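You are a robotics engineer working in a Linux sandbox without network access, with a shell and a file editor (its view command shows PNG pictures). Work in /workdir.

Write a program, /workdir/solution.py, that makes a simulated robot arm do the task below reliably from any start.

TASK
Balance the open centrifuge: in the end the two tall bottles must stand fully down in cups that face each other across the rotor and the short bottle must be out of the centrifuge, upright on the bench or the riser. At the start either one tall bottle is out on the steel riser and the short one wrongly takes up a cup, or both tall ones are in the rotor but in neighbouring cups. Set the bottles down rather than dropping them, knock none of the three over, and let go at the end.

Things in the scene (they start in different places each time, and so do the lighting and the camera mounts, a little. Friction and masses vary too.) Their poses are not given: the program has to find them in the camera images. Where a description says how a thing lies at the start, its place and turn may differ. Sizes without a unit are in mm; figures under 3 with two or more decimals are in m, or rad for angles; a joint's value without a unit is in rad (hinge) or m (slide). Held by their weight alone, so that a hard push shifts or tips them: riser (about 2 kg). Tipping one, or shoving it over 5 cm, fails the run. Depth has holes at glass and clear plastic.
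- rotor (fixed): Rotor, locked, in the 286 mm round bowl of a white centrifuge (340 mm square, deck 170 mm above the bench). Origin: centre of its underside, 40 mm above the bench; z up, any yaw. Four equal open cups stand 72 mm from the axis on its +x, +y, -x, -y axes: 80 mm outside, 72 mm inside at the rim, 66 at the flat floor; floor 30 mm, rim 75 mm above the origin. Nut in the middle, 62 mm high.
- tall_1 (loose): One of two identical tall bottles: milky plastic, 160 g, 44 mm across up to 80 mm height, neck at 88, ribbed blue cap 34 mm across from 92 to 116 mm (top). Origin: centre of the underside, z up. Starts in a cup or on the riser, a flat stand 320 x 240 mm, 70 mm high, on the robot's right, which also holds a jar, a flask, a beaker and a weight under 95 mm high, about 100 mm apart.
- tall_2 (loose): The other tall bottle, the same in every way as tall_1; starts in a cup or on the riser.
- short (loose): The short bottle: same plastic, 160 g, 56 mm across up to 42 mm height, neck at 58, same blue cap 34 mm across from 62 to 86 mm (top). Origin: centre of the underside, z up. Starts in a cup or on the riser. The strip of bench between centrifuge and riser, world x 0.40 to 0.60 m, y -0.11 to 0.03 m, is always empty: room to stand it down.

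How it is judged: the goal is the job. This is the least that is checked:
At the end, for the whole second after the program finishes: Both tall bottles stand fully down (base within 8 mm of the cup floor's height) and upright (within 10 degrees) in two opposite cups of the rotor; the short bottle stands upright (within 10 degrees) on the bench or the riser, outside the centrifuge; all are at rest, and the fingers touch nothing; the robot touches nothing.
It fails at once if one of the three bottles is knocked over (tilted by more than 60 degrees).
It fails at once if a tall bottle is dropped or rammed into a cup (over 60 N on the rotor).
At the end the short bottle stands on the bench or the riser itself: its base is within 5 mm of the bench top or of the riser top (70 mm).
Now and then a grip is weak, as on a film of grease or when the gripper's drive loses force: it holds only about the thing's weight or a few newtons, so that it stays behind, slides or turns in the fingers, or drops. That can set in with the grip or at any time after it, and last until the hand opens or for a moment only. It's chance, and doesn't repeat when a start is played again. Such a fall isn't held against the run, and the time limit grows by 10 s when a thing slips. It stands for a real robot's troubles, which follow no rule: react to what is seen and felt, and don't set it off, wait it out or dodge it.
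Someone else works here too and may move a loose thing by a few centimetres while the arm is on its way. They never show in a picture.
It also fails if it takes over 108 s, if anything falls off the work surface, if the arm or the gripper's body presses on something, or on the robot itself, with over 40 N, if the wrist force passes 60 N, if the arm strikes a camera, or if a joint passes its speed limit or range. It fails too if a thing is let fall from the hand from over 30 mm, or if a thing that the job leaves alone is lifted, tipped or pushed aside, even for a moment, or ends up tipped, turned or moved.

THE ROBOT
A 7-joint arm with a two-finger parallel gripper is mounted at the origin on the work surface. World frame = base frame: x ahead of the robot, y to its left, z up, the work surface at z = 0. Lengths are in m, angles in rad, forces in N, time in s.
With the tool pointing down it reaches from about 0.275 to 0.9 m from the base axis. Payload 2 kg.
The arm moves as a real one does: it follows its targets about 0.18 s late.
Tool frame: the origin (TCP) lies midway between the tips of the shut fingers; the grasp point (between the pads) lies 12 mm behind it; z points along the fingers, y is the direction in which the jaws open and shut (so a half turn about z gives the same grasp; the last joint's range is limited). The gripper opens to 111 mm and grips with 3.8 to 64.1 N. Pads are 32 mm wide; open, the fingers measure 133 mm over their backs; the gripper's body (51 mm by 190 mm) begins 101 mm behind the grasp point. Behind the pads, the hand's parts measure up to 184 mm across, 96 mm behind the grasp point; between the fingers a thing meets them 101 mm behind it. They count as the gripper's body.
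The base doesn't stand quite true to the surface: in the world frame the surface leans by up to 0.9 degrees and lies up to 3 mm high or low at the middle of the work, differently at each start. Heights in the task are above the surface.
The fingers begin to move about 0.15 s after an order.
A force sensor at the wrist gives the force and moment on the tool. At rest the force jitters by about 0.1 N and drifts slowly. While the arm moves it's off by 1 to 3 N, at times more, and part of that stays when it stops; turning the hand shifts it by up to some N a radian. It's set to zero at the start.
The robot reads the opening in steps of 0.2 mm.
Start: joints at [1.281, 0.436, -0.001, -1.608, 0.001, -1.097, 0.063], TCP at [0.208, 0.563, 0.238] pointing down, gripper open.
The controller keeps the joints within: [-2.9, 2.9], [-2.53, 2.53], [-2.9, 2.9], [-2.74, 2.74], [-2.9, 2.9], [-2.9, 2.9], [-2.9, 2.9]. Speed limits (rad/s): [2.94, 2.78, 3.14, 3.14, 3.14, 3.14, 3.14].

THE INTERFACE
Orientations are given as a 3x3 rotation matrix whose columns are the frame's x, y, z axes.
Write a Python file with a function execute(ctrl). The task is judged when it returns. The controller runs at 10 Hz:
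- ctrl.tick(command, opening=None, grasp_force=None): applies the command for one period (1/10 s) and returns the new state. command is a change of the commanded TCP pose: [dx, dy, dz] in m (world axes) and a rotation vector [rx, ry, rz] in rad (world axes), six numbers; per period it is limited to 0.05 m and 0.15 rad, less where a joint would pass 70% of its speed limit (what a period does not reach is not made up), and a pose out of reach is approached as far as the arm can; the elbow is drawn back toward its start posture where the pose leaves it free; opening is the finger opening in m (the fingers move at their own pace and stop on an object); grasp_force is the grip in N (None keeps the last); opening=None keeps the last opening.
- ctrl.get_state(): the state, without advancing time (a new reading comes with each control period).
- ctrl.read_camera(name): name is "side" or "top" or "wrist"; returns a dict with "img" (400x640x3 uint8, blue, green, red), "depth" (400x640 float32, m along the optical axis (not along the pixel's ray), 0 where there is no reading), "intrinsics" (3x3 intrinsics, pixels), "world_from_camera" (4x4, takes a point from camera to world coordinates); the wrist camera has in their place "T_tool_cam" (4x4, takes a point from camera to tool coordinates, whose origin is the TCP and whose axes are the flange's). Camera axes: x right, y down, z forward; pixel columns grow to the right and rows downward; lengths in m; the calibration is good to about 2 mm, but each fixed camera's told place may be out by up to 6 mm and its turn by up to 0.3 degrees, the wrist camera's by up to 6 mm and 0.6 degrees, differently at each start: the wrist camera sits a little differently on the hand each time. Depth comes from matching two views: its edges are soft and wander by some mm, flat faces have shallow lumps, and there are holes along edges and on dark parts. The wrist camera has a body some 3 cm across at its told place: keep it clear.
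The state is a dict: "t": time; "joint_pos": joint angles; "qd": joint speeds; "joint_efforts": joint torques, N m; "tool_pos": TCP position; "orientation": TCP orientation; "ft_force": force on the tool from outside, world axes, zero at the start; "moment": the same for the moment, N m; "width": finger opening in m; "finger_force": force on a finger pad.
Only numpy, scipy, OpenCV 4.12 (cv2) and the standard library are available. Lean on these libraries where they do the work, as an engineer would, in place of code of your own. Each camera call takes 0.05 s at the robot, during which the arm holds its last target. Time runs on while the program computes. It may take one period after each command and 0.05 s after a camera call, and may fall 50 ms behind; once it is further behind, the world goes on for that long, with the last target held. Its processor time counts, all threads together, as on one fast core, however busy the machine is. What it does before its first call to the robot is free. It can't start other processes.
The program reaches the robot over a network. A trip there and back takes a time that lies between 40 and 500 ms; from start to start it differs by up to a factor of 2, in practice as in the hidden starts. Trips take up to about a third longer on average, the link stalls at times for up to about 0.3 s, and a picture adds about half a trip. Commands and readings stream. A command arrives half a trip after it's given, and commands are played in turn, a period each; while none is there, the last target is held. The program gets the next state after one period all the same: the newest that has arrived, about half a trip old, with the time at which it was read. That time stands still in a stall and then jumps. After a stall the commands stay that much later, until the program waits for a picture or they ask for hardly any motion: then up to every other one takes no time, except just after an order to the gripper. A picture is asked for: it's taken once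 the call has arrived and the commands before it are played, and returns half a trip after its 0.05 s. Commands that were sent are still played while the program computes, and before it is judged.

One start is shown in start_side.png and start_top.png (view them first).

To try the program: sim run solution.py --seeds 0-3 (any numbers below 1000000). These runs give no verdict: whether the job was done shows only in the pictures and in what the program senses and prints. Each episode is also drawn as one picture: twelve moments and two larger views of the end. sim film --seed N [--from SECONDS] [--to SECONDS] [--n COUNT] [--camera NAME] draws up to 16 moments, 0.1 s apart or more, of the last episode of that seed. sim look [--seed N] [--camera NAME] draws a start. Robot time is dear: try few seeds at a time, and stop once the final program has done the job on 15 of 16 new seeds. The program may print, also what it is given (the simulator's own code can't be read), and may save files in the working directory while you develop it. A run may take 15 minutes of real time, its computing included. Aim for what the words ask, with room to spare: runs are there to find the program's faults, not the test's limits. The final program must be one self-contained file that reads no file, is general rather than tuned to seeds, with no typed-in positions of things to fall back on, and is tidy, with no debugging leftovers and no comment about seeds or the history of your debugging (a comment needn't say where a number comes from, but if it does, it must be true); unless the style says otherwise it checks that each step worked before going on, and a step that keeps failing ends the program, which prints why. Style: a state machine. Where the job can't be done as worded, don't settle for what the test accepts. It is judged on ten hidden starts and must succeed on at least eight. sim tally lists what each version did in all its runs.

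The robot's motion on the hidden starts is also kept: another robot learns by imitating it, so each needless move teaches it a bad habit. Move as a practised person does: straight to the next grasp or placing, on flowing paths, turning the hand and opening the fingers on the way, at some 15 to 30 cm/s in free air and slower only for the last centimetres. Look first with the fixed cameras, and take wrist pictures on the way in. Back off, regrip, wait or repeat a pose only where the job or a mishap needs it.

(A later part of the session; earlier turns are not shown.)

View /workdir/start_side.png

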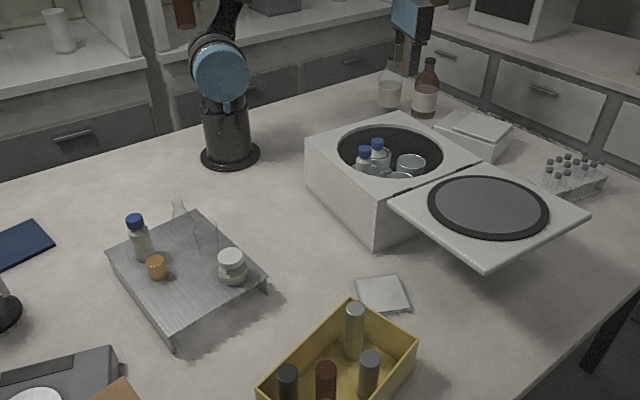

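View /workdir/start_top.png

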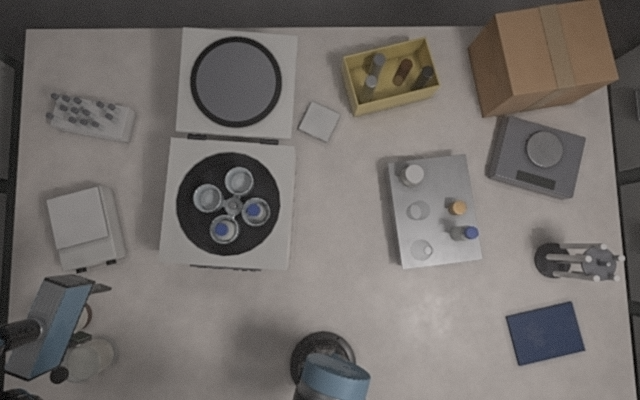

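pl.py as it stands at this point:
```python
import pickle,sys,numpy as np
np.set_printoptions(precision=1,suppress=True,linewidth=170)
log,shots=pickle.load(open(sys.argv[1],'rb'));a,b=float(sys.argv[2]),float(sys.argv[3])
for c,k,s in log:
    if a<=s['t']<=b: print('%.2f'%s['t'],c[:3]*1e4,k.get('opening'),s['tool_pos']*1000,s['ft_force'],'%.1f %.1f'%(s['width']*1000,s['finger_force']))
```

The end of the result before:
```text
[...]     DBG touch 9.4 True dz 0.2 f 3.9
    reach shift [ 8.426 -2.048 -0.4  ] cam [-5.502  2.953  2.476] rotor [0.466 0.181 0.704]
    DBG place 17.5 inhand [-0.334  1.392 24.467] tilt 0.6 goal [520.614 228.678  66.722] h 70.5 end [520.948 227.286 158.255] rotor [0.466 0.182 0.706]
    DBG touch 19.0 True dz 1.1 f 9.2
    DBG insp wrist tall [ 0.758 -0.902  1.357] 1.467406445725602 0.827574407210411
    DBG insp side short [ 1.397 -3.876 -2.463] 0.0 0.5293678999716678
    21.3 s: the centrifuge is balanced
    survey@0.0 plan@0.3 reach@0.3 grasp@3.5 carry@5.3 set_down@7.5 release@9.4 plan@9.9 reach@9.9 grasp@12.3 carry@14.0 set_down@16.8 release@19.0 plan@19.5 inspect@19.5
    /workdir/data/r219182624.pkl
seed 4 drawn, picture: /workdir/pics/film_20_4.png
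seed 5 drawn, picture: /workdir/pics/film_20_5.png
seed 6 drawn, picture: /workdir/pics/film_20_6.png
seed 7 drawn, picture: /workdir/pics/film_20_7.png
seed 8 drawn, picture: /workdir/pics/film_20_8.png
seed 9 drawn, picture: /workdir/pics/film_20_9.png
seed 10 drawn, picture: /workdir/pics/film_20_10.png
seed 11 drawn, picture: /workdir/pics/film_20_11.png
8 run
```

```bash
cd /workdir; python3 pl.py data/r219160545.pkl 4.5 12.6; echo; python3 pl.py data/r219163666.pkl 20 29.5; sim film --seed 4 --from 5 --to 12.5 --n 16 --camera wrist
```

```text
4.55 [0. 0. 0.] None [621.  349.4 147. ] [ 0.9  0.3 -0.5] 75.0 0.0
4.65 [0. 0. 0.] None [620.4 349.2 141. ] [ 1.5 -0.4 -0.3] 75.0 0.0
4.75 [0. 0. 0.] None [620.2 349.1 136.3] [ 1.3 -0.6  0.3] 75.0 0.0
4.85 [0. 0. 0.] None [620.2 349.  133.9] [ 1.1 -0.3  0.3] 75.0 0.0
4.95 [0. 0. 0.] None [620.4 349.1 133.5] [ 1.  -0.1  0.2] 59.3 0.0
5.05 [0. 0. 0.] None [620.6 349.  133.4] [ 4.8 -0.5 -3.8] 33.8 13.9
5.14 [ 0.  0. 29.] None [620.6 349.1 133.3] [0.8 0.1 0.4] 33.8 14.0
5.25 [ 0.   0.  83.7] None [620.6 349.  133.3] [0.6 0.2 0.6] 33.8 14.0
5.35 [  0.    0.  140.5] None [620.6 349.1 133.3] [ 0.  -0.2  2.9] 33.8 14.0
5.45 [  0.    0.  196.8] None [620.7 349.1 133.3] [-0.5  0.1  4.1] 33.8 14.0
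5.54 [ -0.2  -1.3 249.5] None [620.7 349.  133.2] [-0.1  0.2  4.6] 33.8 14.0
5.65 [ -6.8 -37.4 255.3] None [619.4 348.1 134.3] [ 0.9 -0.2 -3.1] 33.8 14.0
5.73 [-17.  -93.6 207.3] None [618.9 347.7 139.4] [ 1.4 -0.8 -2.5] 33.8 14.0
5.85 [ -27.1 -149.5  150.1] None [619.8 348.3 154.8] [-0.  -0.8 -3.2] 33.8 14.0
5.94 [ -37.2 -205.5   94. ] None [620.4 348.7 172.2] [ 0.8 -0.9 -3.3] 33.8 14.0
6.05 [ -45.3 -249.9   36.9] None [620.6 348.3 196.7] [ 1.8  0.1 -3. ] 33.8 14.0
6.15 [ -46.6 -257.2    2.4] None [620.3 345.3 220.4] [ 1.2  0.3 -3.1] 33.8 14.0
6.25 [ -46.6 -257.2    1.3] None [619.2 337.4 241.6] [ 0.6  0.3 -1.3] 33.8 14.0
6.35 [ -46.6 -257.2    1.3] None [616.7 325.3 258.3] [-0.6  0.3 -1.5] 33.8 14.0
6.45 [ -46.6 -257.2    1.3] None [613.5 305.8 269.1] [ 0.9  0.  -2.4] 33.8 14.0
6.55 [ -46.6 -257.2    1.3] None [608.7 281.  274.7] [ 2.  -0.1 -1.4] 33.8 14.0
6.65 [ -46.6 -257.2    1.3] None [604.3 255.6 277.1] [ 0.9 -0.5 -1.7] 33.8 14.0
6.75 [ -46.6 -257.2    1.3] None [599.6 230.1 278. ] [-0.1  0.  -1.6] 33.8 14.0
6.84 [ -46.6 -257.2    1.3] None [595.2 206.6 278.4] [ 1.4  0.1 -2.4] 33.8 14.0
6.95 [ -46.6 -257.2    1.3] None [590.1 178.8 278.6] [ 1.8  0.9 -0.6] 33.8 14.0
7.05 [ -46.4 -256.3  -15.8] None [585.3 153.1 278.8] [ 1.2 -0.2 -1.6] 33.8 14.0
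7.15 [ -40.6 -223.8  -69.7] None [580.6 127.4 278.9] [ 1.1 -1.5 -2.5] 33.8 14.0
7.25 [ -30.8 -170.2 -127.7] None [575.9 101.8 279.1] [ 0.8 -0.3 -2.6] 33.8 14.0
7.35 [ -20.7 -114.5 -183.5] None [571.1  76.1 279.2] [ 1.6 -0.8 -1.8] 33.8 14.0
7.45 [ -10.5  -58.  -237. ] None [566.5  50.5 279. ] [ 0.5 -0.1 -2.1] 33.8 14.0
7.55 [  -1.7   -9.4 -261. ] None [562.1  25.4 277.3] [ 1.2 -0.6 -0.3] 33.8 14.0
7.65 [   0.     0.  -261.4] None [558.1   2.5 271.6] [ 0.9  0.8 -1.2] 33.8 14.0
7.75 [   0.     0.  -249.5] None [554.9 -15.9 261.5] [ 1.1 -1.1 -1.3] 33.8 14.0
7.84 [   0.     0.  -196.8] None [552.8 -28.2 247.1] [ 0.8 -1.2 -1.2] 33.8 14.0
7.95 [   0.     0.  -140.5] None [551.3 -36.8 224. ] [ 0.3  1.  -1.7] 33.8 14.0
8.04 [  0.    0.  -83.7] None [550.6 -40.1 201.6] [ 0.8 -0.5 -1.6] 33.8 14.0
8.14 [  0.   0. -29.] None [550.1 -41.9 176. ] [ 0.5 -1.8 -1.4] 33.8 14.0
8.24 [0. 0. 0.] None [549.7 -42.1 151.3] [ 1.2 -0.6 -1.9] 33.8 14.0
8.35 [0. 0. 0.] None [549.7 -41.5 128.9] [ 0.3  7.1 17.5] 33.8 14.0
8.44 [0. 0. 0.] None [551.  -39.  115.7] [-5.1 18.8 41.4] 33.6 30.4
9.09 [ 0.3 -0.2  0. ] None [550.  -40.2  93.6] [ 0.9 -0.7 -1.7] 33.8 14.9
9.19 [ 0.3 -0.2  0. ] None [549.9 -40.1  93.3] [ 0.7 -0.6 -1.8] 33.8 14.9
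9.29 [ 0.3 -0.2  0. ] None [549.9 -40.1  93.2] [ 0.8 -0.7 -1.8] 33.8 14.9
9.39 [ 0.4 -0.2  0. ] None [550.1 -39.3  92.8] [ 0.8 -0.3 -1.6] 33.8 14.9
9.48 [ 0.6 -0.3  0. ] None [549.8 -37.4  91.8] [ 1.2  0.2 -1.6] 33.8 14.9
9.59 [ 0.4 -0.2  0. ] None [549.5 -36.3  91.3] [ 0.5 -0.3 -1.6] 33.8 14.9
9.69 [ 0.3 -0.2  0. ] None [549.3 -36.6  91.3] [ 1.  -0.6 -1.8] 33.8 15.0
9.79 [ 0.3 -0.2  0. ] None [549.5 -37.9  92.1] [ 1.2 -1.3 -1.7] 33.8 15.0
9.89 [ 0.3 -0.2  0. ] None [549.7 -39.6  92.6] [-0.2 -1.5 -1.6] 33.8 15.1
9.99 [  0.    0.  -26.2] None [549.8 -41.2  92.4] [ 0.4 -1.2 -2. ] 33.8 15.1
10.09 [  0.    0.  -75.6] None [549.8 -42.5  91.9] [ 0.2 -1.2 -3.3] 33.8 15.2
10.18 [   0.     0.  -106.6] None [550.  -43.4  91.6] [ 0.7 -1.3 -2.7] 33.8 15.2
10.29 [  0.    0.  -67.9] None [550.2 -43.6  91.2] [ 0.2 -1.4 -2.9] 33.8 15.3
10.39 [  0.   0. -38.] None [550.6 -41.8  89.8] [ 1.  -1.1 -3.2] 33.8 15.3
10.49 [  0.    0.  -36.8] None [551.4 -39.8  85.4] [ 0.4 -0.9 -2.4] 33.8 15.3
10.59 [  0.    0.  -19.2] None [551.8 -39.1  77.1] [ 0.5 -1.  -3.6] 33.8 15.3
10.69 [0. 0. 0.] None [550.6 -38.2  68.8] [ 0.3 -1.1 -3.4] 33.8 15.3
10.78 [0. 0. 0.] None [550.2 -38.3  64. ] [ 0.6 -1.3 -3.9] 33.8 15.3
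10.89 [0. 0. 0.] None [550.5 -39.1  59.8] [ 0.5 -0.4 -2.9] 33.8 15.3
10.99 [0. 0. 0.] None [550.6 -39.5  57.7] [ 1.  -0.1 -3.3] 33.8 15.3
11.08 [ 0.   0.  -0.9] None [550.6 -39.6  56.9] [ 0.8 -0.5 -2.9] 33.8 15.3
11.19 [ 0.  0. -6.] None [550.8 -39.6  56.6] [ 0.9 -0.7 -3. ] 33.8 15.3
11.29 [ 0.   0.  -4.5] None [550.8 -39.6  56.6] [ 0.7 -0.4 -2.9] 33.8 15.3
11.39 [ 0.   0.  -0.6] None [550.8 -39.6  56.4] [ 0.6 -0.4 -2.9] 33.8 15.3
11.48 [ 0.   0.  -1.5] None [550.8 -39.5  56.2] [ 0.9 -0.3 -3.1] 33.8 15.3
11.59 [ 0.   0.  -1.9] None [550.9 -39.4  56.1] [ 1.8 -1.8  5.2] 33.8 16.8
11.68 [0. 0. 0.] 0.075 [550.9 -39.4  56.1] [ 2.2 -1.7  7.4] 33.8 16.9
11.79 [0. 0. 0.] None [550.9 -39.4  56. ] [ 2.  -1.8  9.1] 33.8 17.2
11.89 [0. 0. 0.] None [551.  -39.4  56. ] [ 1.9 -1.9 10.6] 33.8 17.4
11.98 [0. 0. 0.] None [551.  -39.4  56. ] [ 1.7 -1.9 11.7] 33.8 17.6
12.08 [0. 0. 0.] None [551.2 -39.8  55.4] [ 1.  -0.5 -1.4] 45.4 0.0
12.19 [ 0.   0.  27.8] 0.075 [550.8 -39.8  54.7] [ 0.9 -0.3 -1.2] 69.9 0.0
12.29 [ 0.   0.  80.4] None [550.6 -39.8  54.5] [ 1.1 -0.5 -1.4] 74.4 0.0
12.38 [  0.    0.  134.8] None [550.6 -39.7  54.5] [ 1.2 -0.5 -0.7] 75.0 0.0
12.48 [  0.    0.  188.8] None [550.4 -39.7  54.4] [ 1.  -0.3 -1.3] 75.0 0.0
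12.59 [  0.    0.  241.1] None [550.1 -40.   55.8] [ 0.9 -0.1 -1.9] 75.0 0.0

20.65 [  0.5  -1.7 -28.7] None [596.9 278.4 242.1] [-0.4  0.5 -1.2] 33.8 14.0
20.73 [  0.9  -2.9 -83. ] None [597.  278.5 242.1] [-0.4  0.2 -1.2] 33.8 14.0
20.85 [   0.6   -2.1 -115.3] None [597.1 278.5 242.1] [-0.3  0.4 -1.1] 33.8 14.0
20.95 [   0.4   -1.2 -115.8] None [597.2 278.5 242. ] [-0.4  0.4 -1. ] 33.8 14.0
21.03 [   0.2   -0.7 -115.8] None [597.8 278.7 241.4] [-0.5  0.5 -0.9] 33.8 14.0
21.15 [   0.1   -0.4 -112.5] None [598.5 278.7 236.7] [ 0.1 -0.2 -0.7] 33.8 14.0
21.24 [  0.   -0.1 -69.4] None [598.  278.4 228.5] [ 0.2  0.7 -1.2] 33.8 14.0
21.34 [  0.   -0.  -39.2] None [597.5 278.1 217.3] [-0.5  1.1 -1.5] 33.8 14.0
21.45 [  0.   -0.  -38.6] None [597.3 277.9 204.7] [-0.2  0.7 -1.1] 33.6 14.0
21.55 [  0.   -0.  -19.7] None [597.2 277.8 193.6] [-0.4  0.6 -2.2] 33.6 14.0
21.65 [0. 0. 0.] None [597.1 277.7 184.3] [-0.2  0.6 -2.4] 33.6 14.0
21.74 [0. 0. 0.] None [597.1 277.6 178.4] [-0.2 -0.1 -2.1] 33.6 14.0
21.85 [0. 0. 0.] None [597.4 277.8 173.9] [-0.2  0.4 -0.9] 33.6 14.0
21.95 [0. 0. 0.] None [597.7 277.5 173.5] [-6.4 -0.  26.3] 33.6 14.0
22.05 [0. 0. 0.] None [597.9 277.7 173.4] [-6.5 -1.  29.4] 33.6 14.1
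22.15 [0. 0. 0.] None [598.1 277.7 173.4] [-7.5 -0.7 32.7] 33.6 14.1
22.24 [0. 0. 0.] None [598.2 277.7 173.4] [-7.7 -0.7 32.8] 33.6 14.1
23.37 [ -0.9  -1.7 -24.6] None [598.3 277.7 173.3] [-7.9 -0.6 32.9] 33.6 14.1
23.46 [ -2.3  -4.1 -29.2] None [598.3 277.7 173.3] [-7.8 -0.7 32.7] 33.6 14.1
23.57 [-1.  -1.9 32.5] None [598.3 277.8 173.3] [-7.7 -0.7 32.8] 33.6 14.1
23.67 [-0.  -0.1 24.1] None [598.3 277.7 173.3] [-6.5 -0.8 30.8] 33.6 14.1
23.76 [ 0.  0. -6.] None [598.7 277.9 172.7] [-6.9 -0.4 32.1] 33.6 14.2
23.87 [ 0.  0. -6.] None [598.7 278.  170.7] [-7.6  0.  30.5] 33.8 14.1
23.96 [ 0.  0. -6.] None [598.2 277.9 169.9] [-8.1  0.5 30. ] 33.8 14.0
24.07 [ 0.  0. -6.] None [598.  277.8 169.9] [-6.4  0.5 23.9] 33.8 14.0
24.17 [ 0.  0. -6.] None [597.9 277.8 169.9] [-4.7  0.7 18.8] 33.8 14.0
24.26 [ 0.  0. -6.] None [597.8 277.6 169.9] [-3.3  1.2 15.4] 33.8 14.0
24.36 [ 0.  0. -6.] None [597.8 277.6 169.9] [-3.8  1.3 17.9] 33.8 14.0
24.47 [ 0.  0. -6.] None [597.8 277.7 169.9] [-5.1  1.1 21.6] 33.8 14.0
24.57 [ 0.  0. -6.] None [597.9 277.7 169.9] [-5.9  1.1 25.5] 33.8 14.0
24.67 [ 0.   0.  -3.4] None [597.9 277.7 169.9] [-7.1  1.  29.5] 33.8 14.0
24.77 [ 0.  0. -0.] None [597.8 277.8 169.7] [-6.9  1.2 30.8] 33.8 14.0
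24.87 [ 0.   0.  -1.4] None [597.9 277.8 169.3] [-7.6  0.7 30.3] 33.8 14.0
24.97 [ 0.   0.  -4.1] None [597.9 277.8 168.7] [-7.8  0.8 32. ] 33.8 14.0
25.07 [ 0.   0.  -5.9] None [597.9 277.8 168.2] [-7.7  0.3 31.1] 33.8 14.0
25.17 [ 0.  0. -5.] None [597.8 277.8 167.9] [-8.2  0.7 31.2] 33.8 14.0
25.27 [ 0.   0.  -3.4] None [597.7 277.8 167.7] [-8.5  0.6 31.6] 33.8 14.0
25.36 [ 0.   0.  -1.6] None [597.8 277.8 167.5] [-7.   0.8 30.8] 33.8 14.0
25.47 [ 0.   0.  -2.7] None [597.8 277.8 167. ] [-8.5  0.4 31.6] 33.8 14.0
25.56 [ 0.   0.  -4.2] None [597.9 277.8 166.6] [-8.5  0.7 33.3] 33.8 14.0
25.67 [ 0.   0.  -4.1] None [597.9 277.8 166.2] [-7.7  0.5 30.8] 33.8 14.0
25.77 [ 0.   0.  -4.7] None [597.9 277.9 165.9] [-7.8  0.6 31.8] 33.8 14.0
25.87 [0. 0. 0.] None [597.9 277.8 165.6] [-8.1  0.7 32. ] 33.8 14.0
25.96 [0. 0. 0.] None [597.9 277.9 165.3] [-7.3  0.7 30.7] 33.6 13.9
26.07 [0. 0. 0.] None [597.9 277.9 165. ] [-7.5  1.  30.4] 33.6 14.0
26.68 [  0.4   1.3 -24.7] None [597.9 277.8 164.1] [-8.   1.1 32.2] 33.6 14.0
26.78 [  1.1   3.1 -28.9] None [597.9 277.8 164.1] [-8.   1.1 32. ] 33.6 14.0
26.88 [ 0.5  1.4 32.7] None [597.9 277.9 164.2] [-8.   1.  32.1] 33.6 14.0
26.98 [ 0.   0.1 24.1] None [597.9 277.8 164.1] [-8.4  0.7 29.5] 33.6 14.0
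27.08 [ 0.  0. -6.] None [598.3 278.  163.3] [-8.3  0.3 30.5] 33.6 13.9
27.18 [ 0.  0. -6.] None [598.5 278.1 161.4] [-7.6 -0.1 30. ] 33.6 13.9
27.28 [ 0.  0. -6.] None [598.2 278.2 160.6] [-6.9  0.2 27.8] 33.6 13.9
27.38 [ 0.  0. -6.] None [598.2 278.2 160.6] [-5.5  0.1 22.2] 33.6 14.0
27.48 [ 0.  0. -6.] None [598.1 278.1 160.6] [-4.4  0.2 18.3] 33.6 14.0
27.58 [ 0.  0. -6.] None [598.1 278.1 160.6] [-3.9  0.4 16.9] 33.6 14.0
27.68 [ 0.  0. -6.] None [598.  278.  160.6] [-3.4  0.5 15.6] 33.6 14.0
27.78 [ 0.  0. -6.] None [598.  278.  160.6] [-4.5  0.6 20.9] 33.6 14.0
27.88 [ 0.  0. -6.] None [598.  278.  160.5] [-5.4  0.3 24.6] 33.6 13.9
27.98 [ 0.   0.  -5.5] None [598.1 278.1 160.5] [-6.4  0.2 28.4] 33.6 13.9
28.08 [ 0.   0.  -0.2] None [598.  278.2 160.4] [-8.1  0.1 32.3] 33.6 14.0
28.18 [ 0.   0.  -1.5] None [598.  278.2 160.1] [-8.2  0.2 31.9] 33.6 14.0
28.28 [ 0.   0.  -2.9] None [598.3 278.2 159.6] [-7.6  0.3 31.1] 33.6 13.9
28.38 [ 0.   0.  -4.8] None [598.4 278.3 159.2] [-7.4  0.4 31.7] 33.6 14.5
28.47 [ 0.   0.  -4.3] None [598.3 278.3 159. ] [-9.  -0.1 32.2] 33.6 15.1
28.58 [ 0.   0.  -1.8] None [598.2 278.3 158.9] [-9.2  0.2 35. ] 33.6 15.2
28.68 [0. 0. 0.] 0.075 [598.2 278.3 158.9] [-10.1   0.3  36.2] 33.6 15.3
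28.77 [0. 0. 0.] None [598.1 278.3 158.7] [-10.7   0.3  39. ] 33.6 16.1
28.88 [0. 0. 0.] None [598.  278.3 158.6] [-11.5   0.3  40.8] 33.6 17.1
28.98 [0. 0. 0.] None [598.  278.4 158.5] [-11.2  -0.1  39.6] 33.6 17.9
29.07 [0. 0. 0.] None [598.4 278.6 157.7] [-1.   0.1  4.5] 35.6 2.3
29.18 [0. 0. 0.] None [598.1 278.4 153.5] [-0.5  0.3 -0.3] 60.3 0.0
29.28 [ 0.   0.  26.1] None [597.4 277.9 151.8] [-0.7  0.4 -0.1] 73.2 0.0
29.38 [ 0.   0.  75.5] None [597.3 277.7 151.6] [-0.4  0.4  0.4] 74.8 0.0
29.48 [  0.    0.  126.5] None [597.2 277.5 151.6] [-0.3  0.4  0.2] 75.0 0.0
picture: /workdir/pics/part_0_4.png
```

```bash
cd /workdir; sim film --seed 4 --from 7.8 --to 9.0 --n 12 --camera side; cat > sh.py <<'E'
import pickle,sys,cv2,numpy as np
log,shots=pickle.load(open(sys.argv[1],'rb'))
ims=[]
for n,r,s in shots:
    im=r['img'].copy();cv2.putText(im,'%s %.1f'%(n,s['t']),(5,20),0,.7,(0,255,255),2);ims.append(im)
while len(ims)%3: ims.append(ims[0]*0)
cv2.imwrite(sys.argv[2],np.vstack([np.hstack(ims[i:i+3]) for i in range(0,len(ims),3)]))
E
python3 sh.py data/r219160545.pkl a.png;python3 sh.py data/r219163666.pkl b.png; ls pics
```

View /workdir/a.png

View /workdir/b.png

```text
picture: /workdir/pics/part_1_4.png
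film_12_0.png
film_12_1.png
film_12_2.png
film_12_3.png
film_20_10.png
film_20_11.png
film_20_4.png
film_20_5.png
film_20_6.png
film_20_7.png
film_20_8.png
film_20_9.png
film_8_3.png
film_8_4.png
part_0_4.png
part_1_4.png
```

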